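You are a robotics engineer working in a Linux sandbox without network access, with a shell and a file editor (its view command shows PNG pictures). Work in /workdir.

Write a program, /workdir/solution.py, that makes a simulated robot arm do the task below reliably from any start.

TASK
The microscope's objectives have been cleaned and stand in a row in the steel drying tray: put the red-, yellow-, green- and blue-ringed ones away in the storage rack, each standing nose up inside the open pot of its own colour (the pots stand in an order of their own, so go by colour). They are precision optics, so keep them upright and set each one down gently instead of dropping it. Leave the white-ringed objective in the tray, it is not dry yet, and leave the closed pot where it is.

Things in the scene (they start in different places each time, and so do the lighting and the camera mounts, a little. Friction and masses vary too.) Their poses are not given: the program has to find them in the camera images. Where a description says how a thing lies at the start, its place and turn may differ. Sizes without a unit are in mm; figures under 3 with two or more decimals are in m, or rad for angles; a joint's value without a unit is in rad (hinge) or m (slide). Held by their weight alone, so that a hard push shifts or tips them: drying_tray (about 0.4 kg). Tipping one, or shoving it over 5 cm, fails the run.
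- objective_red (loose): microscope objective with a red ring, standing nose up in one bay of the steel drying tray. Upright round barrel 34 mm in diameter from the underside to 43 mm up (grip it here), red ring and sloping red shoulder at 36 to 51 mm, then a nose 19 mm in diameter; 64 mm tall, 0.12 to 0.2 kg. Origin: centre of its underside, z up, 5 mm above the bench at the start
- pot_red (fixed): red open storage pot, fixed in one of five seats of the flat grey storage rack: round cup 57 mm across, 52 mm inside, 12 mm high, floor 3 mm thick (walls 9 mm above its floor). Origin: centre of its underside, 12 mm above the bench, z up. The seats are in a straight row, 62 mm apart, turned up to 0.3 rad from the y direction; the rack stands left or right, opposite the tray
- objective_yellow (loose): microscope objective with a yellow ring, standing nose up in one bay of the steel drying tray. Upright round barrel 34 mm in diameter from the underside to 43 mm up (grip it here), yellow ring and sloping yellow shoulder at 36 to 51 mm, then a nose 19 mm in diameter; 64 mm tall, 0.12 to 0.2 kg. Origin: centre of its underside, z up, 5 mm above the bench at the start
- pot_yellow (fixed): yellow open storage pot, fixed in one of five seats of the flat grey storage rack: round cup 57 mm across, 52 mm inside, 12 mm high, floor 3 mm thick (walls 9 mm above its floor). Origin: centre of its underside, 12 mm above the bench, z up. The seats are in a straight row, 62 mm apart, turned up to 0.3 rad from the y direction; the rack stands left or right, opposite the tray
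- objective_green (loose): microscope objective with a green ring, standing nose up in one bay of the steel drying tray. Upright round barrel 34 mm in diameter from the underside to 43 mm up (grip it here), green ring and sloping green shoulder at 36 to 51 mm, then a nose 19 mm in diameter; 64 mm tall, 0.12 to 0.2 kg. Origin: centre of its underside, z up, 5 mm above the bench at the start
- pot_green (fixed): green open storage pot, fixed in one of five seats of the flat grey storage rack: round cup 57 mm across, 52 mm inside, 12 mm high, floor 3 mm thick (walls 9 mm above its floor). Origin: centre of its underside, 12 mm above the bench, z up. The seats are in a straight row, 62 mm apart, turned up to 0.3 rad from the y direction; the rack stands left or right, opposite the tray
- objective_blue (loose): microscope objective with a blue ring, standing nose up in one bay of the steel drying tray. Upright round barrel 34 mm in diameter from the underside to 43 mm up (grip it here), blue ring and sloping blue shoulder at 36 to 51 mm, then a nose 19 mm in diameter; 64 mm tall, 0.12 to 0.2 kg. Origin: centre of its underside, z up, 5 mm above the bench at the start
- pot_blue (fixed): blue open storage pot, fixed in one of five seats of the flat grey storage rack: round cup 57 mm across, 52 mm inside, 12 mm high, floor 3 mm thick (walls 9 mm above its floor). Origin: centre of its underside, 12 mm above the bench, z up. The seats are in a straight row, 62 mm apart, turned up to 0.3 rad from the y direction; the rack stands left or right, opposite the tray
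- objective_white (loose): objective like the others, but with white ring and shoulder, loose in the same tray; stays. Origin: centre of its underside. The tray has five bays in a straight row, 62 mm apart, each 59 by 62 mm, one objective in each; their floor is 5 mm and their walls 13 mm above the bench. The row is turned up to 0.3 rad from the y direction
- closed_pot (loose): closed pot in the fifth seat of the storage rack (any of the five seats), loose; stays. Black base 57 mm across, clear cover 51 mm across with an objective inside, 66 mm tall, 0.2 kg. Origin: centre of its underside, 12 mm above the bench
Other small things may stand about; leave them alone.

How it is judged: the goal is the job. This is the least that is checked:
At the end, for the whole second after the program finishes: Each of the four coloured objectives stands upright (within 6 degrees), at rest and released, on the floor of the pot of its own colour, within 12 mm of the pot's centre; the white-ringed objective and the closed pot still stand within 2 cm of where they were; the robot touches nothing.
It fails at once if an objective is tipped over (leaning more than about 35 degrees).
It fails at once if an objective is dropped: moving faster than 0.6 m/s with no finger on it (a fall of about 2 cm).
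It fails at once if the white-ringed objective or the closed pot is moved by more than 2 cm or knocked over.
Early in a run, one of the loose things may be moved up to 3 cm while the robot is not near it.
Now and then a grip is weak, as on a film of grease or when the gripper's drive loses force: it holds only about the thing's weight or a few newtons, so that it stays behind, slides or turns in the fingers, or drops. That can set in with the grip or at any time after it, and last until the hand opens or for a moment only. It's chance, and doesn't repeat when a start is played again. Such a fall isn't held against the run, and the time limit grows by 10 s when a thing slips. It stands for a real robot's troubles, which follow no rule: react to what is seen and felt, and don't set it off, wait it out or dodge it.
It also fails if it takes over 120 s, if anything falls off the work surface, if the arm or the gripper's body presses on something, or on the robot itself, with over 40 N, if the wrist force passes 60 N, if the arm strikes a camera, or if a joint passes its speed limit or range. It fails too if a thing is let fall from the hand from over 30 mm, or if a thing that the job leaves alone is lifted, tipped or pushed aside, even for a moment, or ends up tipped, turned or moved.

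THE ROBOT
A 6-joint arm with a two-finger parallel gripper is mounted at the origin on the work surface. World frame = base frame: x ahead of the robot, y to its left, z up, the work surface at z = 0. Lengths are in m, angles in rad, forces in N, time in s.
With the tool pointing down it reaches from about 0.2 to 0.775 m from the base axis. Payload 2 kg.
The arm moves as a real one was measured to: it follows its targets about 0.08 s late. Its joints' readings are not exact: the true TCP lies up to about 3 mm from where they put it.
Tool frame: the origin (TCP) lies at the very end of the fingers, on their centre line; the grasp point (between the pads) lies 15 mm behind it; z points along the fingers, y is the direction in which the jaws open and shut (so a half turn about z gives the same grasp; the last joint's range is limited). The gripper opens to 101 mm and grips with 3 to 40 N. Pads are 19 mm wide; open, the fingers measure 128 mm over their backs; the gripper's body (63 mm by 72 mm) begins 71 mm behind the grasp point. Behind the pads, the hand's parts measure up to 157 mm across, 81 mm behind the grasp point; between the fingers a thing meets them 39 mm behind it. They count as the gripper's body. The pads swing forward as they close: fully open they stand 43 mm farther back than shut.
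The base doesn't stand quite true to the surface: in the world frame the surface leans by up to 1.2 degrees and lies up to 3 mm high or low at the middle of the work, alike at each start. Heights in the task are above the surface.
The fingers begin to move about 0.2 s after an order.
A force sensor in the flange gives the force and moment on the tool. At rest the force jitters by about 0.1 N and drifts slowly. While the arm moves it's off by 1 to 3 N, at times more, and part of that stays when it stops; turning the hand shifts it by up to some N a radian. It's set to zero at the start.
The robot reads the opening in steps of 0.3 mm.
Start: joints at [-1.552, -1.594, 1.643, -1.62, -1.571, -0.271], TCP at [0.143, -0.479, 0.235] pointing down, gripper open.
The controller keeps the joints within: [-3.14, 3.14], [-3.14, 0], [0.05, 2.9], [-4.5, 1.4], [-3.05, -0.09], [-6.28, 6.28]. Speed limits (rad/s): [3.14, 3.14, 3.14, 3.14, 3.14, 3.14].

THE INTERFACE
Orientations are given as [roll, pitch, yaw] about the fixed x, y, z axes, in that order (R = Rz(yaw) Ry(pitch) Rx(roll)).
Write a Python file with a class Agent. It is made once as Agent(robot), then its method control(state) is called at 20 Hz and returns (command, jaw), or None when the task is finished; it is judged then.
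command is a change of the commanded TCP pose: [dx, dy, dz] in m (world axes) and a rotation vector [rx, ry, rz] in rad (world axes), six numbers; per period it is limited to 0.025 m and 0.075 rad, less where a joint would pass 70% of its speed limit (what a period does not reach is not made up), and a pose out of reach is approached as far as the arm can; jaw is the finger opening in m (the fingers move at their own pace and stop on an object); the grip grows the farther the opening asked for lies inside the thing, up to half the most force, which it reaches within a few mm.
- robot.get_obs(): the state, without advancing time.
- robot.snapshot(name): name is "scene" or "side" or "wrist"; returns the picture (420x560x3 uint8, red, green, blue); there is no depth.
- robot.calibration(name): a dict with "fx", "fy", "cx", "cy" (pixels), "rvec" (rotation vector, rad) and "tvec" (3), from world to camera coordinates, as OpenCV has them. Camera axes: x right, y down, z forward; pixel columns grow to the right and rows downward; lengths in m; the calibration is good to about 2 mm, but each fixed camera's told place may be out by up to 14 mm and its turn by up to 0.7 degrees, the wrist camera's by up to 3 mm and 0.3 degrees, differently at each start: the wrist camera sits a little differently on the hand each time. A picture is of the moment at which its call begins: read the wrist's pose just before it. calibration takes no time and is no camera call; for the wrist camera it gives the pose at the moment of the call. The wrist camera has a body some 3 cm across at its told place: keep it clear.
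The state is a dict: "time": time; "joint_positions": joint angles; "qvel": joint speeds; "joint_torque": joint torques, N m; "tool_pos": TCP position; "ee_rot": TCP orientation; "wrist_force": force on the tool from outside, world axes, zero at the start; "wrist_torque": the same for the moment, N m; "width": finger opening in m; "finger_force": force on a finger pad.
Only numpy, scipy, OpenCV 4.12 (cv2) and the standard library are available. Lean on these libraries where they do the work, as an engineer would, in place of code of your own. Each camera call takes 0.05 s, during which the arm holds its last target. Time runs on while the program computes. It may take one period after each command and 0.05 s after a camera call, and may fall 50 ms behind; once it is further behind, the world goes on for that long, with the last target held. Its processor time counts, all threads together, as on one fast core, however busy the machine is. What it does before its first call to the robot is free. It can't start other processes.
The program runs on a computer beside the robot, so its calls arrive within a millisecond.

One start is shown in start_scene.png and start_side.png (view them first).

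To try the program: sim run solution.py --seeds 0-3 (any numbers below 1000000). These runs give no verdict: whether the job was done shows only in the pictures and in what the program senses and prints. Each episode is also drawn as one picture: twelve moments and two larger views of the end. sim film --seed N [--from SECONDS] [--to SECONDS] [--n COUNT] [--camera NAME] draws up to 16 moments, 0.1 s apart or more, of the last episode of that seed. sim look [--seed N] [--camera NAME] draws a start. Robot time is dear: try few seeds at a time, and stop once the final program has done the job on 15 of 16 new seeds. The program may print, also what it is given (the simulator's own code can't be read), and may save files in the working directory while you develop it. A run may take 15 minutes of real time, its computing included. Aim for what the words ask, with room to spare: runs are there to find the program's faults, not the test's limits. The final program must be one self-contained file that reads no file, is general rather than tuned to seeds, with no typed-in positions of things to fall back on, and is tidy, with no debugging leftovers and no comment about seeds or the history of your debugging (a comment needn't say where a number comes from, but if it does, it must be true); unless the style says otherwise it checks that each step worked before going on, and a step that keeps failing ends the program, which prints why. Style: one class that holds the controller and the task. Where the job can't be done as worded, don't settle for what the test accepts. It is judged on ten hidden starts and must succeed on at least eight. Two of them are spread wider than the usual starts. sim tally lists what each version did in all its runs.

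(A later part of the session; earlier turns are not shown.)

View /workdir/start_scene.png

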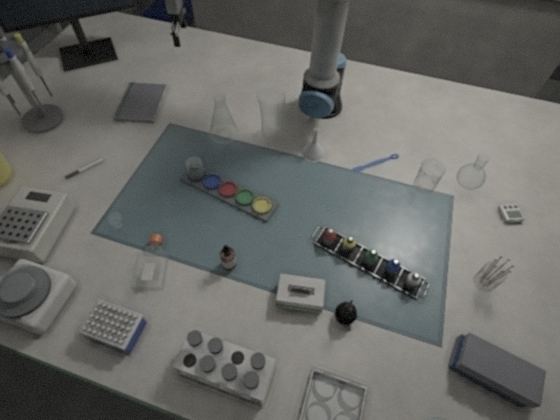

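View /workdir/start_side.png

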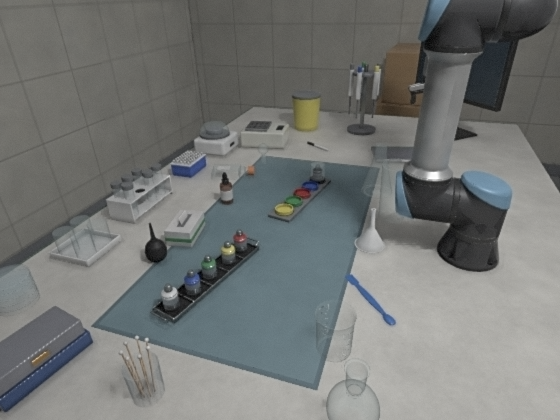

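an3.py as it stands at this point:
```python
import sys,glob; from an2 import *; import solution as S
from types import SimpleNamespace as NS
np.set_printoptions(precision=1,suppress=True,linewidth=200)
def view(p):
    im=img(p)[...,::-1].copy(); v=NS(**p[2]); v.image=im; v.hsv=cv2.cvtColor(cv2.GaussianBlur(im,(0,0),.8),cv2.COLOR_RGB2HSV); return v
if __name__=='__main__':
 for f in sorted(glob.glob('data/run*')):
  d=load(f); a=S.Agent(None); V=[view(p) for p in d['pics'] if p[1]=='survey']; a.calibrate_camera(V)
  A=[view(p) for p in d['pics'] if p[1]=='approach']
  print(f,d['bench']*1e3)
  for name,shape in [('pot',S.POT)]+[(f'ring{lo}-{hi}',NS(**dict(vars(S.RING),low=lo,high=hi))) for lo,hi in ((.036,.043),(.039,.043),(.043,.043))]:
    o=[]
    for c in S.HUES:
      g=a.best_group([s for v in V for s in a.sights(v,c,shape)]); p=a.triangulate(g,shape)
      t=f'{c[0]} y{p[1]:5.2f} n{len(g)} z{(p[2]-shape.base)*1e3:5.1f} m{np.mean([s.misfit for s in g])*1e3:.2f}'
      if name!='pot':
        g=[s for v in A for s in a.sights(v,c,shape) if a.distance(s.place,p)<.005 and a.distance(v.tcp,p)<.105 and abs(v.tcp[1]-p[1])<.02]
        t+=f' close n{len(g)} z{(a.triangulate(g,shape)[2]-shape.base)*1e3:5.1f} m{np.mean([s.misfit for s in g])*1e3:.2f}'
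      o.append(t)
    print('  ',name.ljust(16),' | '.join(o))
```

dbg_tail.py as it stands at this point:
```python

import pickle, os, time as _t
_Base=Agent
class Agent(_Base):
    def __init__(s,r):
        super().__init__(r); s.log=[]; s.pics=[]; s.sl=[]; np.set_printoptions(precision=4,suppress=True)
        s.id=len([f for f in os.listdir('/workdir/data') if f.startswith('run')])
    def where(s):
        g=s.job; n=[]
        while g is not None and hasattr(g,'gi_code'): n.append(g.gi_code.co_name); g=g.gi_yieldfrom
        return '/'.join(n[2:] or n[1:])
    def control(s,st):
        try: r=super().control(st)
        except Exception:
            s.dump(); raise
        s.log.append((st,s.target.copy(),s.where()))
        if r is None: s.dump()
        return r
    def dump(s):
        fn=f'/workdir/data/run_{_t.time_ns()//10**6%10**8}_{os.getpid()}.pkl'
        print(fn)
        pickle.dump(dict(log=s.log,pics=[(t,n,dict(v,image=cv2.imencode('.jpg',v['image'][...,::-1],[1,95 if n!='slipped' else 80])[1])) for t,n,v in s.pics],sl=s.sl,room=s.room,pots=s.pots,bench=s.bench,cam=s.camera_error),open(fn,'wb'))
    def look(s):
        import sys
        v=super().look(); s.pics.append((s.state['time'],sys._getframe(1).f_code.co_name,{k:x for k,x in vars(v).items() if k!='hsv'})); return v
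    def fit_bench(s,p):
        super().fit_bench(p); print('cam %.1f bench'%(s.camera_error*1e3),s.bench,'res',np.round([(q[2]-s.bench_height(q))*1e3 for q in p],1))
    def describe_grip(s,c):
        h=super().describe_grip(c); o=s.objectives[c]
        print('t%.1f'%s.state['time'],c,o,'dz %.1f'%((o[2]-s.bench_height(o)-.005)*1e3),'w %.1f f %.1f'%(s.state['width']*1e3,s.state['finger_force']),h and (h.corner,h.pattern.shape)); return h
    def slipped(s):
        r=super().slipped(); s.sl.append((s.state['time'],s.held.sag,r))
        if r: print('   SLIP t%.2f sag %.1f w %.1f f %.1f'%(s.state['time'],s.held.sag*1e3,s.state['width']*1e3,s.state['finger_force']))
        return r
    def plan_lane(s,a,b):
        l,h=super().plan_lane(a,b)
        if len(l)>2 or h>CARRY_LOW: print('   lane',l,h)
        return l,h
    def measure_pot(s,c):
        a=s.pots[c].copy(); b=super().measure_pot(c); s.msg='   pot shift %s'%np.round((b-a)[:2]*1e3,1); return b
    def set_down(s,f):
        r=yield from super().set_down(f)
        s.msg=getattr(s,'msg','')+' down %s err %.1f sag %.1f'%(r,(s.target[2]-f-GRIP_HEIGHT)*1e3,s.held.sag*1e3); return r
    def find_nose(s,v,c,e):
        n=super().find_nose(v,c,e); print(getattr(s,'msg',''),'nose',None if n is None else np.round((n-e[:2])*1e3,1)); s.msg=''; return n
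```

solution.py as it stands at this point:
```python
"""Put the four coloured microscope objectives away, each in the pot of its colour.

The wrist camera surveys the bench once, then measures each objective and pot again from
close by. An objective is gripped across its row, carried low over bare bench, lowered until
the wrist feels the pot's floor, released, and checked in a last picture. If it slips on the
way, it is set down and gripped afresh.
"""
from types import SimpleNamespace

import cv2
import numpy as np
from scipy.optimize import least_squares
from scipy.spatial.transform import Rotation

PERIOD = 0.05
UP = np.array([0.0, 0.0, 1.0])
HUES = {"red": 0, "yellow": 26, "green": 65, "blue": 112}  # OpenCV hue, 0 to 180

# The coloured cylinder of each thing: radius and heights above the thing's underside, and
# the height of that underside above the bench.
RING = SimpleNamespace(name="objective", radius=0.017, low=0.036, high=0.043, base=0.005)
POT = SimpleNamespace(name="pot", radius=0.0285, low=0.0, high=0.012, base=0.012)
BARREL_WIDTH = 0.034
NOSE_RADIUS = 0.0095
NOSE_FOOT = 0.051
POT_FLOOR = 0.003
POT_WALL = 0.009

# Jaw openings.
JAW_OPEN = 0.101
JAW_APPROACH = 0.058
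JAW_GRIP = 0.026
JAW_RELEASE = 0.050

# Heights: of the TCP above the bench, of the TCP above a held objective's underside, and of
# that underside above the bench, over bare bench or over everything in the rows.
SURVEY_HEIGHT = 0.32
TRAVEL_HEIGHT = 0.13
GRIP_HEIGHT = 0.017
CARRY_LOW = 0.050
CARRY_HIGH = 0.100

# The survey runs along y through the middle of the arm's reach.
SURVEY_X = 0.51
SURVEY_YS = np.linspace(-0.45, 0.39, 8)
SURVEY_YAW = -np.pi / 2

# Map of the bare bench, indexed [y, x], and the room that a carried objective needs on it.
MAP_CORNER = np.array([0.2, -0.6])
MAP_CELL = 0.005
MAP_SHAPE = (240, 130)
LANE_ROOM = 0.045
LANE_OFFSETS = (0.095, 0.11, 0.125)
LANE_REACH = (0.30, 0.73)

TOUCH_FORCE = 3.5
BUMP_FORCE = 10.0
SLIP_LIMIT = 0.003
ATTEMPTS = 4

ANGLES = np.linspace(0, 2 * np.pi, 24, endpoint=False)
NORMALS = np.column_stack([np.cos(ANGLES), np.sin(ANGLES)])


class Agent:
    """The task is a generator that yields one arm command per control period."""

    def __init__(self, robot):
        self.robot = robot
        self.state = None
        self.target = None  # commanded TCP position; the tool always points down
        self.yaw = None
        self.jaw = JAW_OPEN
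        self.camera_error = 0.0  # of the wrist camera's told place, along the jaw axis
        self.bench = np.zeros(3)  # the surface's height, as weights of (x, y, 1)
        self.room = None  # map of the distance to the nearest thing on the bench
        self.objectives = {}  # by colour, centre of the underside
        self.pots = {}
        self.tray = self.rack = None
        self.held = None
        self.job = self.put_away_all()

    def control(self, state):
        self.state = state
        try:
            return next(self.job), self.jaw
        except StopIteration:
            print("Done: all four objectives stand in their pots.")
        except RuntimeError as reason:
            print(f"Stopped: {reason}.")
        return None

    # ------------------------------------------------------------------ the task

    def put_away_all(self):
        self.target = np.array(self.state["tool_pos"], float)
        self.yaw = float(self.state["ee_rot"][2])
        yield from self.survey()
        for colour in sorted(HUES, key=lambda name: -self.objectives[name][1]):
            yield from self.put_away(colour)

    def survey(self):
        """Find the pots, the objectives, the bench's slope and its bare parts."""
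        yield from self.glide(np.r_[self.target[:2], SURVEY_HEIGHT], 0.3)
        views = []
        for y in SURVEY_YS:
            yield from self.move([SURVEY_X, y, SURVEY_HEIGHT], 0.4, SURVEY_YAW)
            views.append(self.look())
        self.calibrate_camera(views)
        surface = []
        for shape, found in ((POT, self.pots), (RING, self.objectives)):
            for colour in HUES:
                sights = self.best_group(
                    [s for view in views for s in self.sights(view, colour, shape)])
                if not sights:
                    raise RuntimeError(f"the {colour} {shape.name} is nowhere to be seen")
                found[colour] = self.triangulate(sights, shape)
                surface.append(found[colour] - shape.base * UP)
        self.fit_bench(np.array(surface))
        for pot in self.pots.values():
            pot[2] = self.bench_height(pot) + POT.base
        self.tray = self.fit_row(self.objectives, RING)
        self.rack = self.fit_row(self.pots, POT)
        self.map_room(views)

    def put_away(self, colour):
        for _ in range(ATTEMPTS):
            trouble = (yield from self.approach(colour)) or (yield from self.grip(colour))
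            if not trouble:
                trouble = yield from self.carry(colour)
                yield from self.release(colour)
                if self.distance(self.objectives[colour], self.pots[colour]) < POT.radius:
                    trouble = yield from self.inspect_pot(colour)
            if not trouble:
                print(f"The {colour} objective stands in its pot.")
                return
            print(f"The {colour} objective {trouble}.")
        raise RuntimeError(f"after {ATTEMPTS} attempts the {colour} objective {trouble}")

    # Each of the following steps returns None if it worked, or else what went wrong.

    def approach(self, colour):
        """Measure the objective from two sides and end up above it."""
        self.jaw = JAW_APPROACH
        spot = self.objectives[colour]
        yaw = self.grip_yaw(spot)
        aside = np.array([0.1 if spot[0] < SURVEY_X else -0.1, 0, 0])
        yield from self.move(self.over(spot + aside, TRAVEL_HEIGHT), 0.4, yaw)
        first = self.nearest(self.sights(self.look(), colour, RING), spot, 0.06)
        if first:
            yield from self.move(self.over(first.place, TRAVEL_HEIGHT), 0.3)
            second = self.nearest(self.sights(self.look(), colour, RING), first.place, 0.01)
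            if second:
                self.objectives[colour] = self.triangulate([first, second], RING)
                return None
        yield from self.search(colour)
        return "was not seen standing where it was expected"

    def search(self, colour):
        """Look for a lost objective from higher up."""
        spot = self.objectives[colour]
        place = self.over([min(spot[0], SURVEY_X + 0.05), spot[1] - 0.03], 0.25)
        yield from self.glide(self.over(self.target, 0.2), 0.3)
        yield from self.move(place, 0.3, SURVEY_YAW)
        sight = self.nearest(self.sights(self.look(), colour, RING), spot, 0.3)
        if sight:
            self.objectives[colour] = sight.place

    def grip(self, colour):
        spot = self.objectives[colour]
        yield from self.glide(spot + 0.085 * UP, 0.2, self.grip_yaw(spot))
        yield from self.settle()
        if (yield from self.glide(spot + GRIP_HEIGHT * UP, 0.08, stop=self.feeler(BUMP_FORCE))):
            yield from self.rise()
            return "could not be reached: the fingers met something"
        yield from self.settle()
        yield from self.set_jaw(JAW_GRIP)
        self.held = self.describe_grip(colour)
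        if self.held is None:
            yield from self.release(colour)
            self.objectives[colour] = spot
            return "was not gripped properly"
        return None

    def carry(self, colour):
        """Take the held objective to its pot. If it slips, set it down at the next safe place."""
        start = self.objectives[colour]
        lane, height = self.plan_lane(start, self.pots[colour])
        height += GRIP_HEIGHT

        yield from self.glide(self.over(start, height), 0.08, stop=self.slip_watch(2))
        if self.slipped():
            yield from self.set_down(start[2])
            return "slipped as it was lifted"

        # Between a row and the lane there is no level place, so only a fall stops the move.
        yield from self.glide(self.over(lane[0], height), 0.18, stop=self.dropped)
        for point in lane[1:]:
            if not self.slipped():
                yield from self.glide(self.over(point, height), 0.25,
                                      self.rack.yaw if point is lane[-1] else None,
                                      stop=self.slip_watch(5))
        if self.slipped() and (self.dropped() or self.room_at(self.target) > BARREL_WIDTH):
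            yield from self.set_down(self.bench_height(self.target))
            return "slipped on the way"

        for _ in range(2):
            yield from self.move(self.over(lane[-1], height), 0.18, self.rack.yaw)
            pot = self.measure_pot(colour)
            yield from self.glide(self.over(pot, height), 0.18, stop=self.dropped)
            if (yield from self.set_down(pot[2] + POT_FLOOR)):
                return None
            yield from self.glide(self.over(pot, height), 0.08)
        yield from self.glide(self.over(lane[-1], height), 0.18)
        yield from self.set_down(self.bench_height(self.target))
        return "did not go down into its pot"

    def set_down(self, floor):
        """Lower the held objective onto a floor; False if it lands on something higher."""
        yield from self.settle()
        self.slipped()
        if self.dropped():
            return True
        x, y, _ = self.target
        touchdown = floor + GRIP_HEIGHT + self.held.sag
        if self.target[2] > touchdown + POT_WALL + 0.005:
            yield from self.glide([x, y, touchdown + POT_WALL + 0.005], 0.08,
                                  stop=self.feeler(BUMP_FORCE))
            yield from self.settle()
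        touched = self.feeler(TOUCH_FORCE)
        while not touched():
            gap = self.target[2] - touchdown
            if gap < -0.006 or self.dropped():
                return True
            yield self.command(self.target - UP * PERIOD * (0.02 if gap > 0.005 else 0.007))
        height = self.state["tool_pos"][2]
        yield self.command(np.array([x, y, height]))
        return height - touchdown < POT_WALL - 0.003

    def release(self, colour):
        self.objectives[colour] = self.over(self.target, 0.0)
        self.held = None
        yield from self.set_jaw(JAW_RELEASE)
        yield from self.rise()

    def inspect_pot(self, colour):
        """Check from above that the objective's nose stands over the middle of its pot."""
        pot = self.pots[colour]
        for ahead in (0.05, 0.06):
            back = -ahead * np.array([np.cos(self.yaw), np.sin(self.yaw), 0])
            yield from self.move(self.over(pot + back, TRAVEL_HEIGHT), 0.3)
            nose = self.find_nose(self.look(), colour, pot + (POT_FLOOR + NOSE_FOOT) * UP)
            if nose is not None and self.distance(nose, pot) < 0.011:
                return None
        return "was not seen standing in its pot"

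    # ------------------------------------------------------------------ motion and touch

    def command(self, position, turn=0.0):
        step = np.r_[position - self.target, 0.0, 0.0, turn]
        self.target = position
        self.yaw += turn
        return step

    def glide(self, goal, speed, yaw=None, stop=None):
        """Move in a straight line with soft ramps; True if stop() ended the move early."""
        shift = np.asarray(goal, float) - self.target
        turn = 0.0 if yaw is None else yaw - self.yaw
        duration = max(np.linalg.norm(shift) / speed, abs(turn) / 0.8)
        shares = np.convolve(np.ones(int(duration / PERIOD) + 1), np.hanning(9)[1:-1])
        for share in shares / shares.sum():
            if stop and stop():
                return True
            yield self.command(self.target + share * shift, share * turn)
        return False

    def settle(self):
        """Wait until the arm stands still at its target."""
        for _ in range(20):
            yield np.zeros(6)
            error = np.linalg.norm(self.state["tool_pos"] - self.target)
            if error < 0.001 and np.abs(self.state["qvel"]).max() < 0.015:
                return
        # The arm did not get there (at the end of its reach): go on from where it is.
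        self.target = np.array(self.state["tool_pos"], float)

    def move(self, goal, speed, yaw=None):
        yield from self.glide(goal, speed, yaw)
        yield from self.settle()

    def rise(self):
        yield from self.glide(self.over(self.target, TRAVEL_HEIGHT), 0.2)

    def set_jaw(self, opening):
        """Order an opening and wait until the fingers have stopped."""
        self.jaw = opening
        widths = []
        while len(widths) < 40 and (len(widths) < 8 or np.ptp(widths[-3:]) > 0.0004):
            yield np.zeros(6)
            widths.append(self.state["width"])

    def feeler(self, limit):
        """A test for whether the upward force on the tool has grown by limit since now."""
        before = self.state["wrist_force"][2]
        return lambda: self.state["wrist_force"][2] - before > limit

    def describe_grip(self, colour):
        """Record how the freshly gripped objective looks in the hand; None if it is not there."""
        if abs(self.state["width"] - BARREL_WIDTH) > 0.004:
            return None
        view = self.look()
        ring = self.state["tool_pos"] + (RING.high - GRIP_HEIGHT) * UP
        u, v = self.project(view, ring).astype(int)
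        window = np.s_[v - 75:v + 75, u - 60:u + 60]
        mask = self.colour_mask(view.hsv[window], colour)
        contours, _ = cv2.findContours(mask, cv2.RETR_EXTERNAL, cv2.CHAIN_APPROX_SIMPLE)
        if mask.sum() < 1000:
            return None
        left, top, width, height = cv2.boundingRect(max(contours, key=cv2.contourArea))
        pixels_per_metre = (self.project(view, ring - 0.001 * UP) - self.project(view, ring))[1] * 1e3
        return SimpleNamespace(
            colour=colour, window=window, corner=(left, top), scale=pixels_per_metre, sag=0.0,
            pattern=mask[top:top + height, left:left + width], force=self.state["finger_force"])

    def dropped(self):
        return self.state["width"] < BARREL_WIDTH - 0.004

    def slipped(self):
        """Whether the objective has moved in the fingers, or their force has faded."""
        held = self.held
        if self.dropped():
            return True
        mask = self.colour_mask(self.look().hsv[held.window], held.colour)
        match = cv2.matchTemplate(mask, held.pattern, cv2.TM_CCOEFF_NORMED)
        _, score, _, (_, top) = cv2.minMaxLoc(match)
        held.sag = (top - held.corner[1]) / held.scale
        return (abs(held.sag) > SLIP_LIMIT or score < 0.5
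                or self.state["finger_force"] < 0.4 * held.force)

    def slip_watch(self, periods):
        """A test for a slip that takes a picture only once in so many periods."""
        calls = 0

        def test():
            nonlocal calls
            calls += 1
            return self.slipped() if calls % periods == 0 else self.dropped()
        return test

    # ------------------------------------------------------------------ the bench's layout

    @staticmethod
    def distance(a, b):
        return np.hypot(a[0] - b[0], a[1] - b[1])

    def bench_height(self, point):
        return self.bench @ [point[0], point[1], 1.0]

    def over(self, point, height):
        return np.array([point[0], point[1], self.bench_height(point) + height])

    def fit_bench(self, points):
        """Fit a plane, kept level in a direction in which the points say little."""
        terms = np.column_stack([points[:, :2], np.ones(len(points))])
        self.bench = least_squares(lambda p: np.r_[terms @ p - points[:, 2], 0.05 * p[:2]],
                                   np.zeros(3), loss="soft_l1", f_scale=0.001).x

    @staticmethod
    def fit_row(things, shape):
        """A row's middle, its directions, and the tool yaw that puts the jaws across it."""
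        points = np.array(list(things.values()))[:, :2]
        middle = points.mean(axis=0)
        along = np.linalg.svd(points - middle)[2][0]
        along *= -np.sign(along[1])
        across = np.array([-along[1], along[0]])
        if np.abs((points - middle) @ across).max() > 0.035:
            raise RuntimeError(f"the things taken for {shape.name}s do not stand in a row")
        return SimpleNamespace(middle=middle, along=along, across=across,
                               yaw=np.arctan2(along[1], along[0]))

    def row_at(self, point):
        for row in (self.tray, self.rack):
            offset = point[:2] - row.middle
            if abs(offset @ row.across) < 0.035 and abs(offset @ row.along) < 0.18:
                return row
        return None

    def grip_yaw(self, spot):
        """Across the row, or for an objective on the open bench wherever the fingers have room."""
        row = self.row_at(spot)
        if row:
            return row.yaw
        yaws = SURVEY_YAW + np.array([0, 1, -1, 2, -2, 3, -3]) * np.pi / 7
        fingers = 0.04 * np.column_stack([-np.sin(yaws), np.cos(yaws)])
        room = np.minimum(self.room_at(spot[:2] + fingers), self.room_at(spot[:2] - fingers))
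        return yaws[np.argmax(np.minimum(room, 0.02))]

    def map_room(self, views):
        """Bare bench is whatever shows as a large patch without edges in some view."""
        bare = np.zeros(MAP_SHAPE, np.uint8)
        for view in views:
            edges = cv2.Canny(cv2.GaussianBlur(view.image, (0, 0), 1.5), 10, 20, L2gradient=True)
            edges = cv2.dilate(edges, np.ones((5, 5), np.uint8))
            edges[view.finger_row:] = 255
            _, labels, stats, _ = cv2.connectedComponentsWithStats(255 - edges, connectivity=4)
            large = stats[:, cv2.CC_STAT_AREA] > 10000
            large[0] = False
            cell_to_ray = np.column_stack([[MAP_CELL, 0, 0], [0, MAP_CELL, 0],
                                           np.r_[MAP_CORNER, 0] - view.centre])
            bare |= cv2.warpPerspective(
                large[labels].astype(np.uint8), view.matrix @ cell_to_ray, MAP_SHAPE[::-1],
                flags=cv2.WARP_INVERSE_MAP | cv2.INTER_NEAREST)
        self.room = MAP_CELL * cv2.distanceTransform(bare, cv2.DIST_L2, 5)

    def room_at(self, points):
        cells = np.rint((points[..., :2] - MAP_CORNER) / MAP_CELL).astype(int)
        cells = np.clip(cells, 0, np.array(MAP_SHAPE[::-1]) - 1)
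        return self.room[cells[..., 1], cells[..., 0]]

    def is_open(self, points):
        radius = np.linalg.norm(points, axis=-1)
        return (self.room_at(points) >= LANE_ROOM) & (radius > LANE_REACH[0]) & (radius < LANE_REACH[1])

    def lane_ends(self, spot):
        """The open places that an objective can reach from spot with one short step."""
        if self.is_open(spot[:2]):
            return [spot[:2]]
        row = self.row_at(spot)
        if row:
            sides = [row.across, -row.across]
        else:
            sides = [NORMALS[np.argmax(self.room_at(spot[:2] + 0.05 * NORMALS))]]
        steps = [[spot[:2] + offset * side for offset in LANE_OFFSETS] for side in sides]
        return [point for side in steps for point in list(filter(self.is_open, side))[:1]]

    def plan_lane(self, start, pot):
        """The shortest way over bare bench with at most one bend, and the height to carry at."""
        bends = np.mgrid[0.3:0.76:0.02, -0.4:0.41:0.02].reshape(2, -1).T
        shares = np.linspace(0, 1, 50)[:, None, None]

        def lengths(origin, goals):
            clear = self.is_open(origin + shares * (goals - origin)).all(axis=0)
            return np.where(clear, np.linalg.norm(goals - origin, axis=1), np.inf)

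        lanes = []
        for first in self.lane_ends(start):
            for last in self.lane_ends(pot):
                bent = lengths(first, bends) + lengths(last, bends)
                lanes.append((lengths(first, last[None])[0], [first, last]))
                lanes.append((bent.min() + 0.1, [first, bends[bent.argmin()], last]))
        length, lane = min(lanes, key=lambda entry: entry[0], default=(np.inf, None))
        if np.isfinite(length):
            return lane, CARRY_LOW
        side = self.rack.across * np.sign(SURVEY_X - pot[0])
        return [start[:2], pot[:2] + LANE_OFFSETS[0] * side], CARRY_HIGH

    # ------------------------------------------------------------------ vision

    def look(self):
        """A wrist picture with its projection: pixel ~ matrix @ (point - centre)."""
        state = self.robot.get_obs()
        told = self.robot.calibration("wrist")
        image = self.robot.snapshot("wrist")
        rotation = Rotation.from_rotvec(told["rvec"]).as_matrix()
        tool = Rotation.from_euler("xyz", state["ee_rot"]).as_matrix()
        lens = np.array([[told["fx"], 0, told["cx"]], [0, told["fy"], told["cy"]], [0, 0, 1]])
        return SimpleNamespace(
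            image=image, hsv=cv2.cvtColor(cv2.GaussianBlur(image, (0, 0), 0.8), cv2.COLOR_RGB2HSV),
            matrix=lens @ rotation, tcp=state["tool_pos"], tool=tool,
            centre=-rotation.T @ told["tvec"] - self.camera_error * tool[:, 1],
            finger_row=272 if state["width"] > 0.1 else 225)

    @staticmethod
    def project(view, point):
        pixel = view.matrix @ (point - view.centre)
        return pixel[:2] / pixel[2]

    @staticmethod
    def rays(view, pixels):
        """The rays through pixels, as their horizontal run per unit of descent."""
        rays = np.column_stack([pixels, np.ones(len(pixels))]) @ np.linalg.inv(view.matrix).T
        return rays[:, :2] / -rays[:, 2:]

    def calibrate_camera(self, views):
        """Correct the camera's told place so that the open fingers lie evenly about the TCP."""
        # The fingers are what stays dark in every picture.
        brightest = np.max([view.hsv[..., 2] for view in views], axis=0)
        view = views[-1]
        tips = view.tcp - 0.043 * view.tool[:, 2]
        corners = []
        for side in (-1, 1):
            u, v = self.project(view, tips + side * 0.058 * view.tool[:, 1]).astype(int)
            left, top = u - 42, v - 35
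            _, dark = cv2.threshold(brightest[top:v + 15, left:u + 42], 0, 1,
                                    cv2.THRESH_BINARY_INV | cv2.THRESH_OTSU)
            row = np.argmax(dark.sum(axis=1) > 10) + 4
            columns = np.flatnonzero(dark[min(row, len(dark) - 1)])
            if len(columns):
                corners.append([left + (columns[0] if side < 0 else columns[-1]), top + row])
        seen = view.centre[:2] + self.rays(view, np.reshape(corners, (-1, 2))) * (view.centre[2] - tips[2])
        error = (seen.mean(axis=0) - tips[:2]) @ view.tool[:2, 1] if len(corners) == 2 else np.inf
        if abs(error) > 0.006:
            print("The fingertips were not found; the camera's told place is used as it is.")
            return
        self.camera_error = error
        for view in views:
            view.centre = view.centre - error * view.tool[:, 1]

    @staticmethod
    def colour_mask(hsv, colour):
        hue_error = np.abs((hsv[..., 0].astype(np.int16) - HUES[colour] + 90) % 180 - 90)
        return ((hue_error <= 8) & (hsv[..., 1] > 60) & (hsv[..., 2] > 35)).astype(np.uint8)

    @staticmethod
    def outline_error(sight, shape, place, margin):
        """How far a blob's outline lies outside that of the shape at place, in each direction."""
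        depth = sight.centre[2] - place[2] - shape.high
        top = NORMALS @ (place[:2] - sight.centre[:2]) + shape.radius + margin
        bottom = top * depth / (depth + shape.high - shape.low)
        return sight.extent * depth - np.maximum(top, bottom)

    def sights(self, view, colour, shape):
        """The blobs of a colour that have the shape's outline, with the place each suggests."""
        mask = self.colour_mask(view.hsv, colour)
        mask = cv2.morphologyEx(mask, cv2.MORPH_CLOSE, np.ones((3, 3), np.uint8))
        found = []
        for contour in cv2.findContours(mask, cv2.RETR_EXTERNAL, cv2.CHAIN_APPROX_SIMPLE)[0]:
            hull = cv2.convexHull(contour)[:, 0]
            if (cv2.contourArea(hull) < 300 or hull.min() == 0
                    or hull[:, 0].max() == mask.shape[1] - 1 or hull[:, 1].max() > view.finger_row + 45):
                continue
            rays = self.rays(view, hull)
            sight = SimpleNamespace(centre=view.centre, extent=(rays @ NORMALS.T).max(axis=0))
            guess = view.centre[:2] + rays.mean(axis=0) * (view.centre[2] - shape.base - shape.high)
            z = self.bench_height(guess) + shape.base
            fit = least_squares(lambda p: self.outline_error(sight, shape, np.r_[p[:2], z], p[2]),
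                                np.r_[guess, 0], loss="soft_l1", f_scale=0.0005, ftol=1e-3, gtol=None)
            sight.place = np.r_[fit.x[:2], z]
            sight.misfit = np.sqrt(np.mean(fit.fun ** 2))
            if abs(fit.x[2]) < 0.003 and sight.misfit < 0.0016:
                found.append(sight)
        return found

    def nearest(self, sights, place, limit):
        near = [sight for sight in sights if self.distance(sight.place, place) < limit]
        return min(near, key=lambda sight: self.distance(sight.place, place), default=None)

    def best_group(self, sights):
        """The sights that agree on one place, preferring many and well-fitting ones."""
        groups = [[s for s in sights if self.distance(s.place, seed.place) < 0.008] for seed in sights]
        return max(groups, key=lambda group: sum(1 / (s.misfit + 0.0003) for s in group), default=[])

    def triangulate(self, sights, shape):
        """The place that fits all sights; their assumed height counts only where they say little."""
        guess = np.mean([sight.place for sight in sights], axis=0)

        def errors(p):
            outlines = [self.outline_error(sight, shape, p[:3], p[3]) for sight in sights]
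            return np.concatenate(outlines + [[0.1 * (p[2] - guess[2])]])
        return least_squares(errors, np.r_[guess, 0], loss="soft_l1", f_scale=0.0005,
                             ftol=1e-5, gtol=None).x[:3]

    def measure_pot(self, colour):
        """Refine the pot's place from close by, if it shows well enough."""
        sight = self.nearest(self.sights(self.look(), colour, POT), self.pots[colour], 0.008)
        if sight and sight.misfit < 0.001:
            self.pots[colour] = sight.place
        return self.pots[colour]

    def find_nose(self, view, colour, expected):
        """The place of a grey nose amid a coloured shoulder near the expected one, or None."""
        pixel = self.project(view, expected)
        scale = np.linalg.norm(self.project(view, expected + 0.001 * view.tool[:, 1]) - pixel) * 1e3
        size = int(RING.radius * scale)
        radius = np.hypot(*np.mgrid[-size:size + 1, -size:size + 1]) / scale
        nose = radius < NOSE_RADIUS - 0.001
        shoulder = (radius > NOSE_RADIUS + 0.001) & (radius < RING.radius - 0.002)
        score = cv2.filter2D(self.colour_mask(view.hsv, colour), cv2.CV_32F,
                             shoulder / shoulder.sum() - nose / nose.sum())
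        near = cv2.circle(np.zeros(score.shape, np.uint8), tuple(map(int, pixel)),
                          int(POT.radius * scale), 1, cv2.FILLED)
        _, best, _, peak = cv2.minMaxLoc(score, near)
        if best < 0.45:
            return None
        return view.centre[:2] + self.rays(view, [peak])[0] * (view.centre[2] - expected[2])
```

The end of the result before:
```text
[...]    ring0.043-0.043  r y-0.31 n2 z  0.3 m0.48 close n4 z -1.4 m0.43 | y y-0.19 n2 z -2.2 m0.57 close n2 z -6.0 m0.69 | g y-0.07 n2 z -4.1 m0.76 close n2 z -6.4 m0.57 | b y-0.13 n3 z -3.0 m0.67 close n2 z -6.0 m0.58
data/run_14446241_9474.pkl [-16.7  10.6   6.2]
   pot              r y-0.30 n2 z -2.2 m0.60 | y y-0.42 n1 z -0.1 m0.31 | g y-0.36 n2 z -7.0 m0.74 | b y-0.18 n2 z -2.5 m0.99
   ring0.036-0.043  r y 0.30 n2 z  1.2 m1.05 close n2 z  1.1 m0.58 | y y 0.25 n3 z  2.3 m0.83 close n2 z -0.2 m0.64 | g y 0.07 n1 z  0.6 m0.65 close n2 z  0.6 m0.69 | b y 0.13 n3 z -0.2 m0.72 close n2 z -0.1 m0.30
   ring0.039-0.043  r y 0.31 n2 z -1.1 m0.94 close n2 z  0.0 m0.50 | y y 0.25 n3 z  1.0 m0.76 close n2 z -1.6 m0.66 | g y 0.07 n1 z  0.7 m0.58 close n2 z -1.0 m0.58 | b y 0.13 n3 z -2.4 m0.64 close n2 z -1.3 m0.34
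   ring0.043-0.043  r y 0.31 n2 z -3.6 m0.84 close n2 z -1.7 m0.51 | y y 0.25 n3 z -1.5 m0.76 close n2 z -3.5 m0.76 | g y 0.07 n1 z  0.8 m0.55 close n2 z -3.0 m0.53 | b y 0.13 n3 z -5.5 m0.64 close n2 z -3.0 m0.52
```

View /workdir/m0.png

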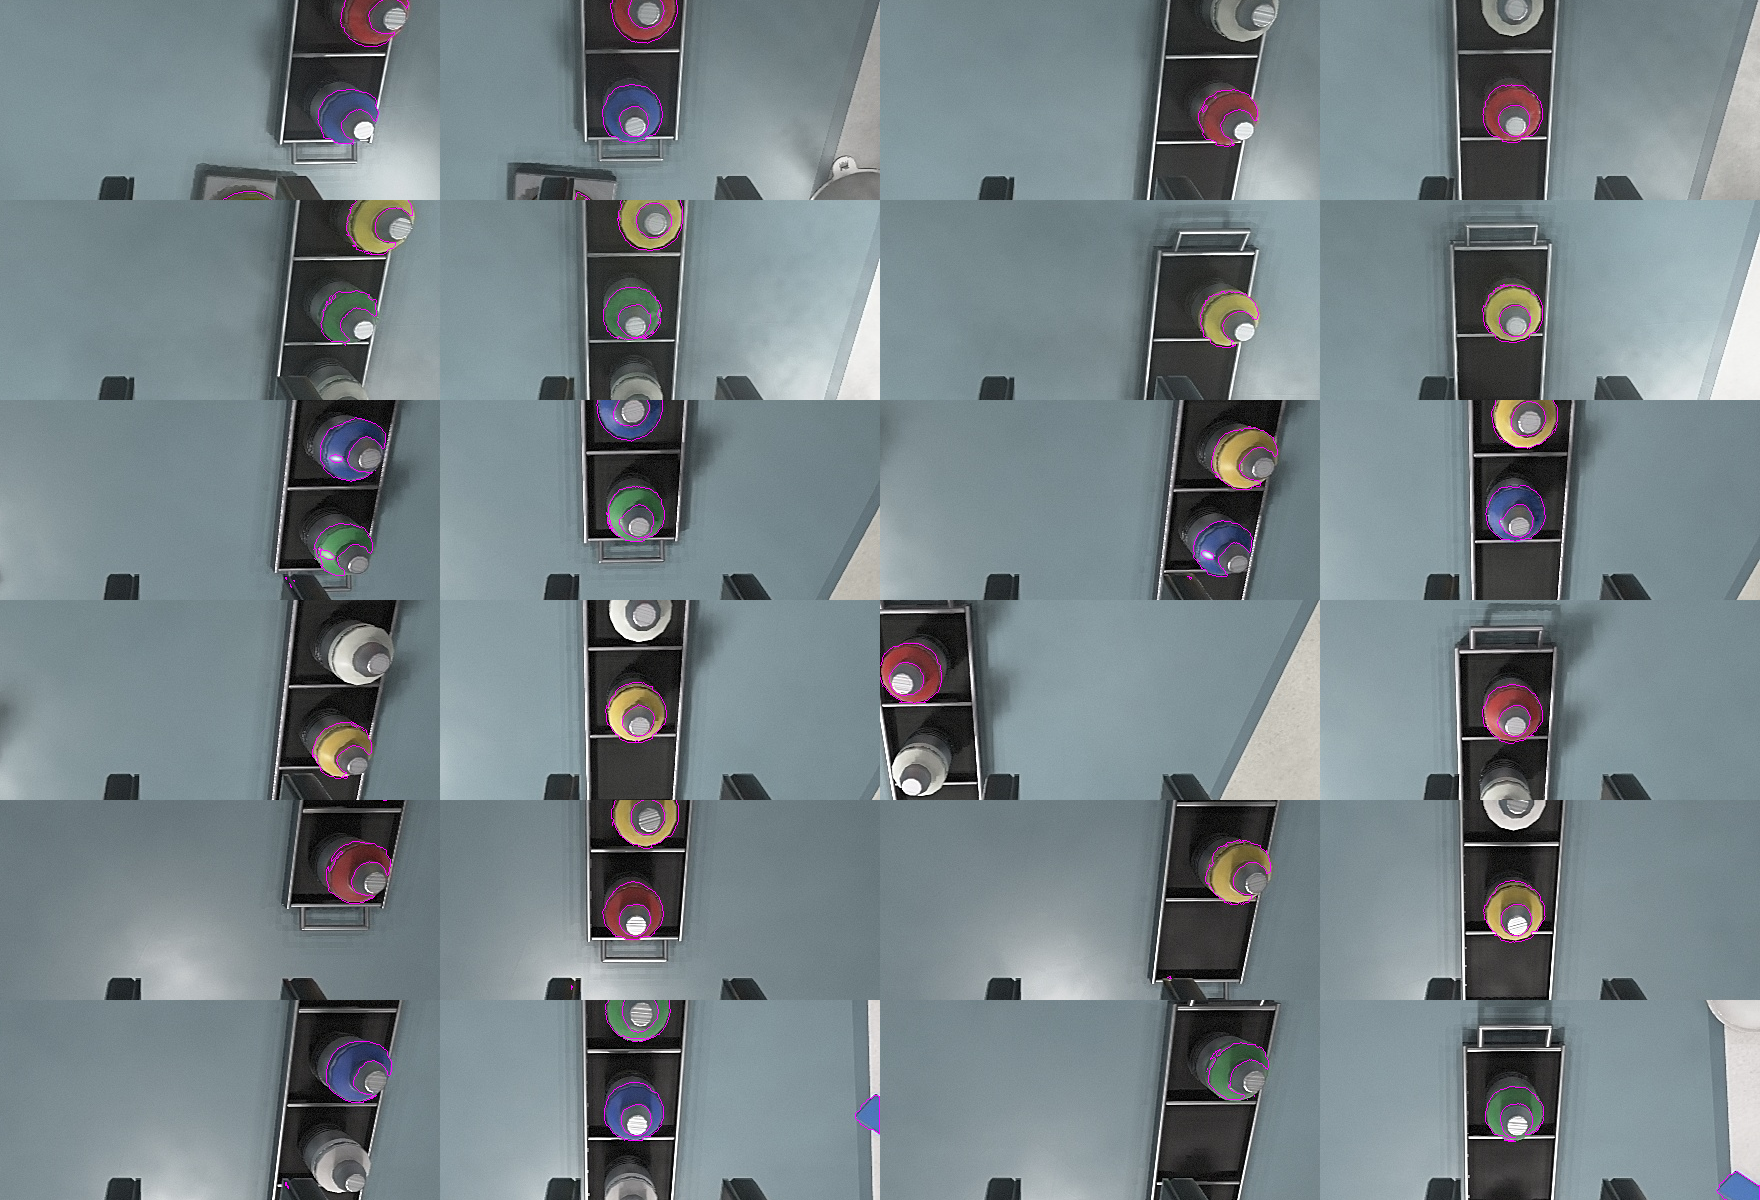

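```bash
cd /workdir; python3 - <<'E'
s=open('solution.py').read()
s=s.replace('''# the height of that underside above the bench.
RING = SimpleNamespace(name="objective", radius=0.017, low=0.036, high=0.043, base=0.005)
POT = SimpleNamespace(name="pot", radius=0.0285, low=0.0, high=0.012, base=0.012)''','''# the height of that underside above the bench. Seen at a slant (horizontal run per unit of
# descent) beyond hidden_slant, the far edge lies behind the objective's nose.
RING = SimpleNamespace(name="objective", radius=0.017, low=0.036, high=0.043, base=0.005,
                       hidden_slant=0.42)
POT = SimpleNamespace(name="pot", radius=0.0285, low=0.0, high=0.012, base=0.012,
                      hidden_slant=np.inf)''')
s=s.replace("return sight.extent * depth - np.maximum(top, bottom)","return (sight.extent * depth - np.maximum(top, bottom))[sight.visible]")
s=s.replace('''            sight = SimpleNamespace(centre=view.centre, extent=(rays @ NORMALS.T).max(axis=0))
            guess = view.centre[:2] + rays.mean(axis=0) * (view.centre[2] - shape.base - shape.high)
''','''            slant = rays.mean(axis=0)
            sight = SimpleNamespace(centre=view.centre, extent=(rays @ NORMALS.T).max(axis=0),
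                                    visible=NORMALS @ slant < shape.hidden_slant)
            guess = view.centre[:2] + slant * (view.centre[2] - shape.base - shape.high)
''')
open('solution.py','w').write(s)
E
cat > an5.py <<'E'
from an3 import *
for lo,hs in ((.036,9),(.036,.42),(.038,.42),(.040,.42),(.038,.5)):
 S.RING.low=lo; S.RING.hidden_slant=hs; print(lo,hs)
 for f in sorted(glob.glob('data/run*')):
  d=load(f); a=S.Agent(None); V=[view(p) for p in d['pics'] if p[1]=='survey']; a.calibrate_camera(V)
  A=[view(p) for p in d['pics'] if p[1]=='approach']; sur=[]; n=[]
  for shape,found in ((S.POT,a.pots),(S.RING,a.objectives)):
    for c in S.HUES:
      g=a.best_group([s for v in V for s in a.sights(v,c,shape)]); found[c]=a.triangulate(g,shape); sur.append(found[c]-shape.base*S.UP); n.append(len(g))
  a.fit_bench(np.array(sur)); L=d['log']; e1=[];e2=[];dz=[]
  for i in range(1,len(L)):
    if L[i][2].startswith('carry') and L[i-1][2].startswith('grip'): g=L[i-1][0]['tool_pos']
    if L[i][2].startswith('release') and L[i-1][2].startswith('carry'):
      r=L[i-1][1]
      if a.distance(g,r)<.05: continue
      c=min(S.HUES,key=lambda c:a.distance(a.objectives[c],g))
      ss=[s for v in A for s in a.sights(v,c,S.RING) if a.distance(s.place,g)<.005 and a.distance(v.tcp,g)<.105 and abs(v.tcp[1]-g[1])<.02]
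      z=a.triangulate(ss,S.RING)[2]
      e1.append(r[2]-g[2]-(a.bench_height(r)+.015-a.bench_height(g)-.005)); e2.append(r[2]-g[2]-(a.bench_height(r)+.015-z)); dz.append(z-a.bench_height(g)-.005)
  print('  ',n,a.bench*1e3,'plane',np.array(e1)*1e3,'close',np.array(e2)*1e3,'dz',np.array(dz)*1e3)
E
python3 an5.py
```

```text
0.036 9
   [2, 2, 3, 2, 3, 2, 2, 1] [12.3 -2.5 -3.9] plane [2.  3.8 3.9 2.4] close [-2.  -0.9 -0.5 -3.4] dz [-4.  -4.7 -4.4 -5.8]
   [3, 3, 2, 2, 2, 2, 2, 3] [21.4 -0.5 -9.1] plane [1.9 5.8 2.  4.4] close [-1.3  2.9 -0.9  3.2] dz [-3.2 -2.9 -2.9 -1.1]
   [2, 1, 2, 2, 2, 3, 1, 3] [-7.2  7.6  2.7] plane [-0.8 -0.3  0.4  0.6] close [-1.1 -1.7 -0.1  1. ] dz [-0.3 -1.4 -0.6  0.4]
0.036 0.42
   [2, 2, 3, 2, 3, 2, 3, 2] [ 1.8 -5.3  2. ] plane [3.1 5.5 5.7 3.7] close [-0.7  0.9  2.2 -2.3] dz [-3.9 -4.7 -3.5 -6. ]
   [3, 3, 2, 2, 2, 2, 2, 3] [15.5 -5.3 -4.7] plane [3.5 7.9 3.1 7.4] close [-0.8  3.6 -0.8  3.5] dz [-4.3 -4.3 -3.9 -3.9]
   [2, 1, 2, 2, 2, 3, 2, 3] [-8.1 13.9  4.8] plane [2.9 3.8 2.3 3.2] close [-0.1  0.2 -0.5  2.3] dz [-3.1 -3.6 -2.8 -0.9]
0.038 0.42
   [2, 2, 3, 2, 3, 2, 3, 2] [10.6 -2.5 -3.1] plane [2.1 3.9 3.9 2.4] close [-1.8 -0.7  1.1 -2.9] dz [-3.9 -4.5 -2.8 -5.3]
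   [3, 3, 2, 2, 2, 2, 2, 3] [15.7 -2.3 -5.7] plane [2.6 6.7 2.3 5.4] close [-2.   2.2 -1.9  2.6] dz [-4.6 -4.5 -4.1 -2.8]
   [2, 1, 2, 2, 2, 3, 2, 3] [-7.2 10.6  3.5] plane [1.  1.7 1.3 1.9] close [-1.1 -1.3 -1.2  1. ] dz [-2.2 -3.  -2.5 -0.9]
0.04 0.42
   [2, 2, 3, 2, 3, 2, 3, 2] [19.6  0.  -8.3] plane [1.1 2.3 2.3 1.2] close [-2.7 -2.2  0.1 -3.7] dz [-3.8 -4.5 -2.3 -4.9]
   [3, 3, 2, 2, 2, 2, 2, 3] [15.   0.8 -6.3] plane [1.6 5.3 1.3 3.3] close [-3.3  0.7 -3.1  1.7] dz [-4.9 -4.6 -4.4 -1.6]
   [2, 1, 2, 2, 2, 3, 2, 3] [-5.9  7.4  2.1] plane [-0.8 -0.3  0.4  0.6] close [-2.2 -2.8 -1.9 -0.4] dz [-1.4 -2.5 -2.3 -1. ]
0.038 0.5
   [2, 2, 3, 2, 3, 2, 3, 2] [ 7.8 -0.8 -2. ] plane [1.9 3.3 3.3 2. ] close [-2.1 -1.2  0.4 -3.2] dz [-4.  -4.5 -2.9 -5.2]
   [3, 3, 2, 2, 2, 2, 2, 3] [16.8 -0.4 -6.8] plane [2.  5.9 1.8 4.2] close [-1.8  2.1 -1.7  2.5] dz [-3.8 -3.8 -3.4 -1.7]
   [2, 1, 2, 2, 2, 3, 2, 3] [-8.3  9.6  3.7] plane [0.3 0.9 1.  1.4] close [-1.4 -1.7 -1.   0.5] dz [-1.7 -2.6 -2.  -0.8]
```

```bash
cd /workdir; python3 - <<'E'
s=open('solution.py').read()
def rep(a,b):
    global s
    assert s.count(a)==1,a
    s=s.replace(a,b)
def between(a,b,new):
    global s
    i=s.index(a); j=s.index(b,i); s=s[:i]+new+s[j:]
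rep('''descent) beyond hidden_slant, the far edge lies behind the objective's nose.''','''descent) beyond hidden_slant, the far edge lies behind the objective's nose. Fill is the
# coloured share of the area within the outline.''')
rep("hidden_slant=0.42)","hidden_slant=0.42, fill=(0.4, 0.92))")
rep("hidden_slant=np.inf)","hidden_slant=np.inf, fill=(0.4, np.inf))")
rep('''            rays = self.rays(view, hull)
''','''            inside = cv2.fillConvexPoly(np.zeros_like(mask), hull, 1)
            if not shape.fill[0] < cv2.mean(mask, inside)[0] < shape.fill[1]:
                continue
            rays = self.rays(view, hull)
''')
rep("GRIP_HEIGHT = 0.017","GRIP_HEIGHT = 0.018")
rep("np.linspace(-0.45, 0.39, 8)","np.linspace(-0.49, 0.41, 11)")
rep("TOUCH_FORCE = 3.5","TOUCH_FORCE = 3.0")
between("    def carry(self","    def release(self",'''    def carry(self, colour):
        """Take the held objective to its pot. If it slips, set it down at the next safe place."""
        start = self.objectives[colour]
        lane, height = self.plan_lane(start, self.pots[colour])
        height += GRIP_HEIGHT
        if not (yield from self.lift(height, start[2])):
            return "slipped as it was lifted"

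        # Between a row and the lane there is no level place, so only a fall stops the move.
        yield from self.glide(self.over(lane[0], height), 0.18, stop=self.dropped)
        slipped = self.slipped()
        for point in lane[1:]:
            if not slipped:
                slipped = yield from self.glide(self.over(point, height), 0.25, self.rack.yaw,
                                                stop=self.slip_watch(5))
        slipped = slipped or self.slipped()
        if self.dropped() or (slipped and self.room_at(self.target) > BARREL_WIDTH):
            yield from self.set_down(self.bench_height(self.target))
            return "slipped on the way"

        # A landing as high as the rim is only trusted once the pot has been measured again.
        for tolerance in (POT_WALL - 0.003, POT_WALL):
            yield from self.move(self.over(lane[-1], height), 0.18, self.rack.yaw)
            pot = self.measure_pot(colour)
            floor = pot[2] + POT_FLOOR
            if (yield from self.glide(self.over(pot, height), 0.18, stop=self.dropped)):
                return "fell on the way"
            if (yield from self.set_down(floor)) < tolerance:
                return None
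            if not (yield from self.lift(height, floor)):
                return "slipped above its pot"
        yield from self.glide(self.over(lane[-1], height), 0.18, stop=self.dropped)
        yield from self.set_down(self.bench_height(self.target))
        return "did not go down into its pot"

    def lift(self, height, floor):
        """Lift the held objective off a floor; if it slips, put it back and return False."""
        stopped = yield from self.glide(self.over(self.target, height), 0.08, stop=self.slip_watch(3))
        if stopped or self.slipped():
            yield from self.set_down(floor, search=0.001)
            return False
        return True

    def set_down(self, floor, search=0.007):
        """Lower the held objective until it touches, at most search below the expected floor.

        Returns how far above that floor it landed.
        """
        yield from self.settle()
        self.slipped()
        x, y, z = self.target
        near = self.touchdown(floor) + POT_WALL + 0.005
        bumped = self.feeler(BUMP_FORCE)
        if z > near:
            yield from self.glide([x, y, near], 0.08, stop=lambda: bumped() or self.dropped())
            yield from self.settle()
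        self.slipped()
        touched = self.feeler(TOUCH_FORCE)
        while not (touched() or bumped()):
            gap = self.target[2] - self.touchdown(floor)
            if gap < -search or self.dropped():
                return 0.0
            yield self.command(self.target - UP * PERIOD * (0.02 if gap > 0.005 else 0.006))
        yield self.command(np.array([x, y, self.state["tool_pos"][2]]))
        self.slipped()
        return self.target[2] - self.touchdown(floor)

    def touchdown(self, floor):
        """The TCP's height at which the held objective meets a floor."""
        return floor + GRIP_HEIGHT + self.held.sag

''')
between("    def describe_grip(self","    # ------------------------------------------------------------------ the bench",'''    def describe_grip(self, colour):
        """Record how the freshly gripped objective looks in the hand; None if it is not there."""
        if abs(self.state["width"] - BARREL_WIDTH) > 0.004:
            return None
        view = self.look()
        ring = view.tcp + (RING.high - GRIP_HEIGHT) * UP
        pixel = self.project(view, ring)
        u, v = pixel.astype(int)
        window = np.s_[v - 80:v + 70, u - 60:u + 60]
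        mask = self.colour_mask(view.hsv[window], colour)
        solid = cv2.morphologyEx(mask, cv2.MORPH_OPEN, np.ones((5, 5), np.uint8))
        if solid.sum() < 1000:
            return None
        contours, _ = cv2.findContours(solid, cv2.RETR_EXTERNAL, cv2.CHAIN_APPROX_SIMPLE)
        hull = cv2.convexHull(max(contours, key=cv2.contourArea))
        left, top, width, height = cv2.boundingRect(hull)
        box = np.s_[top:top + height, left:left + width]
        inside = cv2.fillConvexPoly(np.zeros_like(mask), hull, 1)[box] > 0
        return SimpleNamespace(
            colour=colour, window=window, top=top, sag=0.0, force=self.state["finger_force"],
            pattern=self.contrast_pattern(inside & (mask[box] > 0), inside & (mask[box] == 0)),
            scale=(self.project(view, ring - 0.01 * UP) - pixel)[1] / 0.01)

    def dropped(self):
        return self.state["width"] < BARREL_WIDTH - 0.004

    def weakened(self):
        return self.dropped() or self.state["finger_force"] < 0.5 * self.held.force

    def slipped(self):
        """Measure how far the objective has sagged in the fingers; True if the grip has failed."""
        held = self.held
        mask = self.colour_mask(self.look().hsv[held.window], held.colour)
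        match = cv2.matchTemplate(mask.astype(np.float32), held.pattern, cv2.TM_CCORR)
        _, score, _, (_, top) = cv2.minMaxLoc(match)
        if score < 0.5:
            return True
        held.sag = (top - held.top) / held.scale
        return abs(held.sag) > SLIP_LIMIT or self.weakened()

    def slip_watch(self, periods):
        """A test for a slip that feels in every period and looks once in so many."""
        looks = itertools.cycle([False] * (periods - 1) + [True])
        return lambda: self.slipped() if next(looks) else self.weakened()

''')
rep("from types import","import itertools\nfrom types import")
rep('''    @staticmethod
    def outline_error''','''    @staticmethod
    def contrast_pattern(coloured, plain):
        """A kernel that scores 1 on a colour mask that is set in one area and clear in the other."""
        return np.float32(coloured / max(coloured.sum(), 1) - plain / max(plain.sum(), 1))

    @staticmethod
    def outline_error''')
rep("shoulder / shoulder.sum() - nose / nose.sum())","self.contrast_pattern(shoulder, nose))")
open('solution.py','w').write(s)
s=open('dbg_tail.py').read()
rep("h and (h.corner,h.pattern.shape)","h and (h.top,h.pattern.shape)")
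between("    def slipped(s)","    def plan_lane",'''    def slipped(s):
        r=super().slipped(); h=s.held
        sc=cv2.matchTemplate(s.colour_mask(s.lastv.hsv[h.window],h.colour).astype(np.float32),h.pattern,cv2.TM_CCORR).max()
        s.sl.append((s.state['time'],s.held.sag,r,sc)); h.minsc=min(getattr(h,'minsc',1),sc)
        if r: print('   SLIP t%.2f sag %.1f w %.1f f %.1f sc %.2f'%(s.state['time'],s.held.sag*1e3,s.state['width']*1e3,s.state['finger_force'],sc),s.where())
        return r
''')
rep("v=super().look();","v=s.lastv=super().look();")
rep("if len(l)>2 or h>CARRY_LOW","if h>CARRY_LOW")
between("    def set_down","    def find_nose",'''    def set_down(s,f,**k):
        r=yield from super().set_down(f,**k)
        s.msg=getattr(s,'msg','')+' down %.1f sag %.1f minsc %.2f'%(r*1e3,s.held.sag*1e3,s.held.minsc); return r
''')
open('dbg_tail.py','w').write(s)
E
mkdir -p old; mv data/run_* old/; cat solution.py dbg_tail.py > dbg.py; sim run dbg.py --seeds 0,4,5,6 2>&1 | grep -v "stands in its pot"
```

```text
seed 0: ran (71.88 s, 0.43 s of it while the program computed)
  peaks (forces smoothed over 0.04 s; joint_speed as a share of its limit): {'wrist_N': 5.63, 'joint_speed': 0.38}
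  printed:
    cam 2.5 bench [ 0.0135  0.0122 -0.0056] res [-0.  -0.2  0.2  0.3 -0.6 -1.1  2.   0.2]
    t13.9 green [0.4127 0.3338 0.0059] dz -3.1 w 33.2 f 17.4 (41, (71, 93))
       lane [array([0.4127, 0.3338]), array([ 0.5542, -0.0476])] 0.1
       pot shift [-0.6 -0.1] down -0.2 sag -0.8 minsc 0.91 nose [ 0.6 -0.6]
    t29.3 yellow [0.4317 0.2707 0.0048] dz -3.8 w 33.2 f 17.3 (31, (84, 97))
       pot shift [-1.3 -0.1] down -0.3 sag -0.0 minsc 0.86 nose [ 0.2 -0.6]
    t45.2 red [0.4384 0.2134 0.0046] dz -3.4 w 33.2 f 17.5 (41, (76, 95))
       pot shift [-1.1 -0.3] down -0.7 sag -0.0 minsc 0.92 nose [ 0.7 -0.6]
    t60.4 blue [0.4632 0.1557 0.0059] dz -1.7 w 33.2 f 17.6 (31, (83, 95))
       pot shift [-0.9 -0.3] down 0.3 sag -0.0 minsc 0.88 nose [ 0.6 -0.6]
    Done: all four objectives stand in their pots.
    /workdir/data/run_14687740_31378.pkl
seed 4: ran (23.04 s, 0.24 s of it while the program computed)
  peaks (forces smoothed over 0.04 s; joint_speed as a share of its limit): {'wrist_N': 1.98, 'joint_speed': 0.37}
  printed:
    cam 1.1 bench [ 0.0079  0.0107 -0.0044] res [ 0.1  2.8 -1.1 -0.8 -1.1  0.2  2.5 -0.1]
    The blue objective was not seen standing where it was expected.
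    The blue objective was not seen standing where it was expected.
    The blue objective was not seen standing where it was expected.
    The blue objective was not seen standing where it was expected.
    Stopped: after 4 attempts the blue objective was not seen standing where it was expected.
    /workdir/data/run_14629991_31381.pkl
seed 5: ran (87.1 s, 0.45 s of it while the program computed)
  peaks (forces smoothed over 0.04 s; joint_speed as a share of its limit): {'wrist_N': 6.56, 'joint_speed': 0.37}
  printed:
    cam 1.9 bench [ 0.0184 -0.0033 -0.0102] res [-0.1  0.  -4.1  0.7 -0.4  2.6  0.9 -1.4]
    t14.8 red [ 0.4923 -0.1654  0.0025] dz -1.9 w 33.2 f 17.6 (30, (82, 93))
       pot shift [-1.5 -0.5] down 2.0 sag -0.0 minsc 0.86 nose [-1.2 -0. ]
    t29.6 green [ 0.4546 -0.2067  0.0022] dz -1.6 w 33.2 f 17.6 (41, (71, 88))
       pot shift [-1.3 -0.5] down 1.6 sag -0.0 minsc 0.88 nose [-0.1  0.2]
    t44.4 yellow [ 0.3902 -0.3126  0.0004] dz -2.6 w 33.2 f 17.6 (30, (84, 94))
       SLIP t45.17 sag 16.0 w 32.9 f 9.2 sc 0.68 
       SLIP t45.37 sag 16.0 w 26.1 f 0.0 sc 0.42 
       SLIP t45.47 sag 16.0 w 26.1 f 0.0 sc 0.44 
    The yellow objective slipped as it was lifted.
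    t50.8 yellow [ 0.3881 -0.3113  0.0006] dz -2.4 w 33.2 f 17.7 (31, (83, 93))
       SLIP t50.92 sag -0.0 w 33.5 f 8.5 sc 0.95 
       SLIP t51.02 sag 0.8 w 33.5 f 8.3 sc 0.93 
       SLIP t51.02 sag 0.8 w 33.5 f 8.3 sc 0.92 
    The yellow objective slipped as it was lifted.
    t56.6 yellow [ 0.3879 -0.3109  0.0001] dz -2.8 w 33.2 f 17.7 (31, (83, 94))
       pot shift [-0.9  0.7] down 2.0 sag -0.0 minsc 0.85 nose [-0.8 -0.2]
    t73.5 blue [ 0.353  -0.3653  0.0006] dz -1.9 w 33.2 f 17.7 (31, (84, 92))
       lane [array([ 0.353 , -0.3653]), array([0.4641, 0.4218])] 0.1
       pot shift [-0.5  0.4] down 5.1 sag -0.8 minsc 0.86 nose [-0.4  1.3]
    Done: all four objectives stand in their pots.
    /workdir/data/run_14712317_31382.pkl
seed 6: ran (72.09 s, 0.39 s of it while the program computed)
  peaks (forces smoothed over 0.04 s; joint_speed as a share of its limit): {'wrist_N': 5.29, 'joint_speed': 0.4}
  printed:
    cam 2.7 bench [-0.005   0.0097  0.0071] res [ 1.9 -0.2 -0.6 -0.8 -0.7  1.9  0.4 -0.3]
    t13.8 green [0.6223 0.3356 0.0121] dz -0.2 w 32.9 f 18.4 (40, (69, 91))
       pot shift [-1.6 -0.1] down 1.2 sag -0.0 minsc 0.80 nose [0.2 0.8]
    t29.7 red [0.6008 0.2211 0.0098] dz -1.4 w 32.9 f 17.9 (31, (84, 94))
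       pot shift [-0.8  0.1] down 0.8 sag -0.0 minsc 0.85 nose [0.7 0.3]
    t45.9 blue [0.6005 0.1586 0.0086] dz -2.0 w 33.2 f 18.0 (32, (84, 94))
       pot shift [0. 0.] down -0.8 sag -0.0 minsc 0.90 nose [-0.4 -0.1]
    t60.7 yellow [0.5802 0.0912 0.0087] dz -1.3 w 32.9 f 18.1 (31, (84, 95))
       pot shift [-1.2 -0.5] down 0.6 sag -0.0 minsc 0.88 nose [0.2 0.3]
    Done: all four objectives stand in their pots.
    /workdir/data/run_14689678_31383.pkl
seed 0 drawn, picture: /workdir/pics/film_12_0.png
seed 4 drawn, picture: /workdir/pics/film_12_4.png
seed 5 drawn, picture: /workdir/pics/film_12_5.png
seed 6 drawn, picture: /workdir/pics/film_12_6.png
4 run
```

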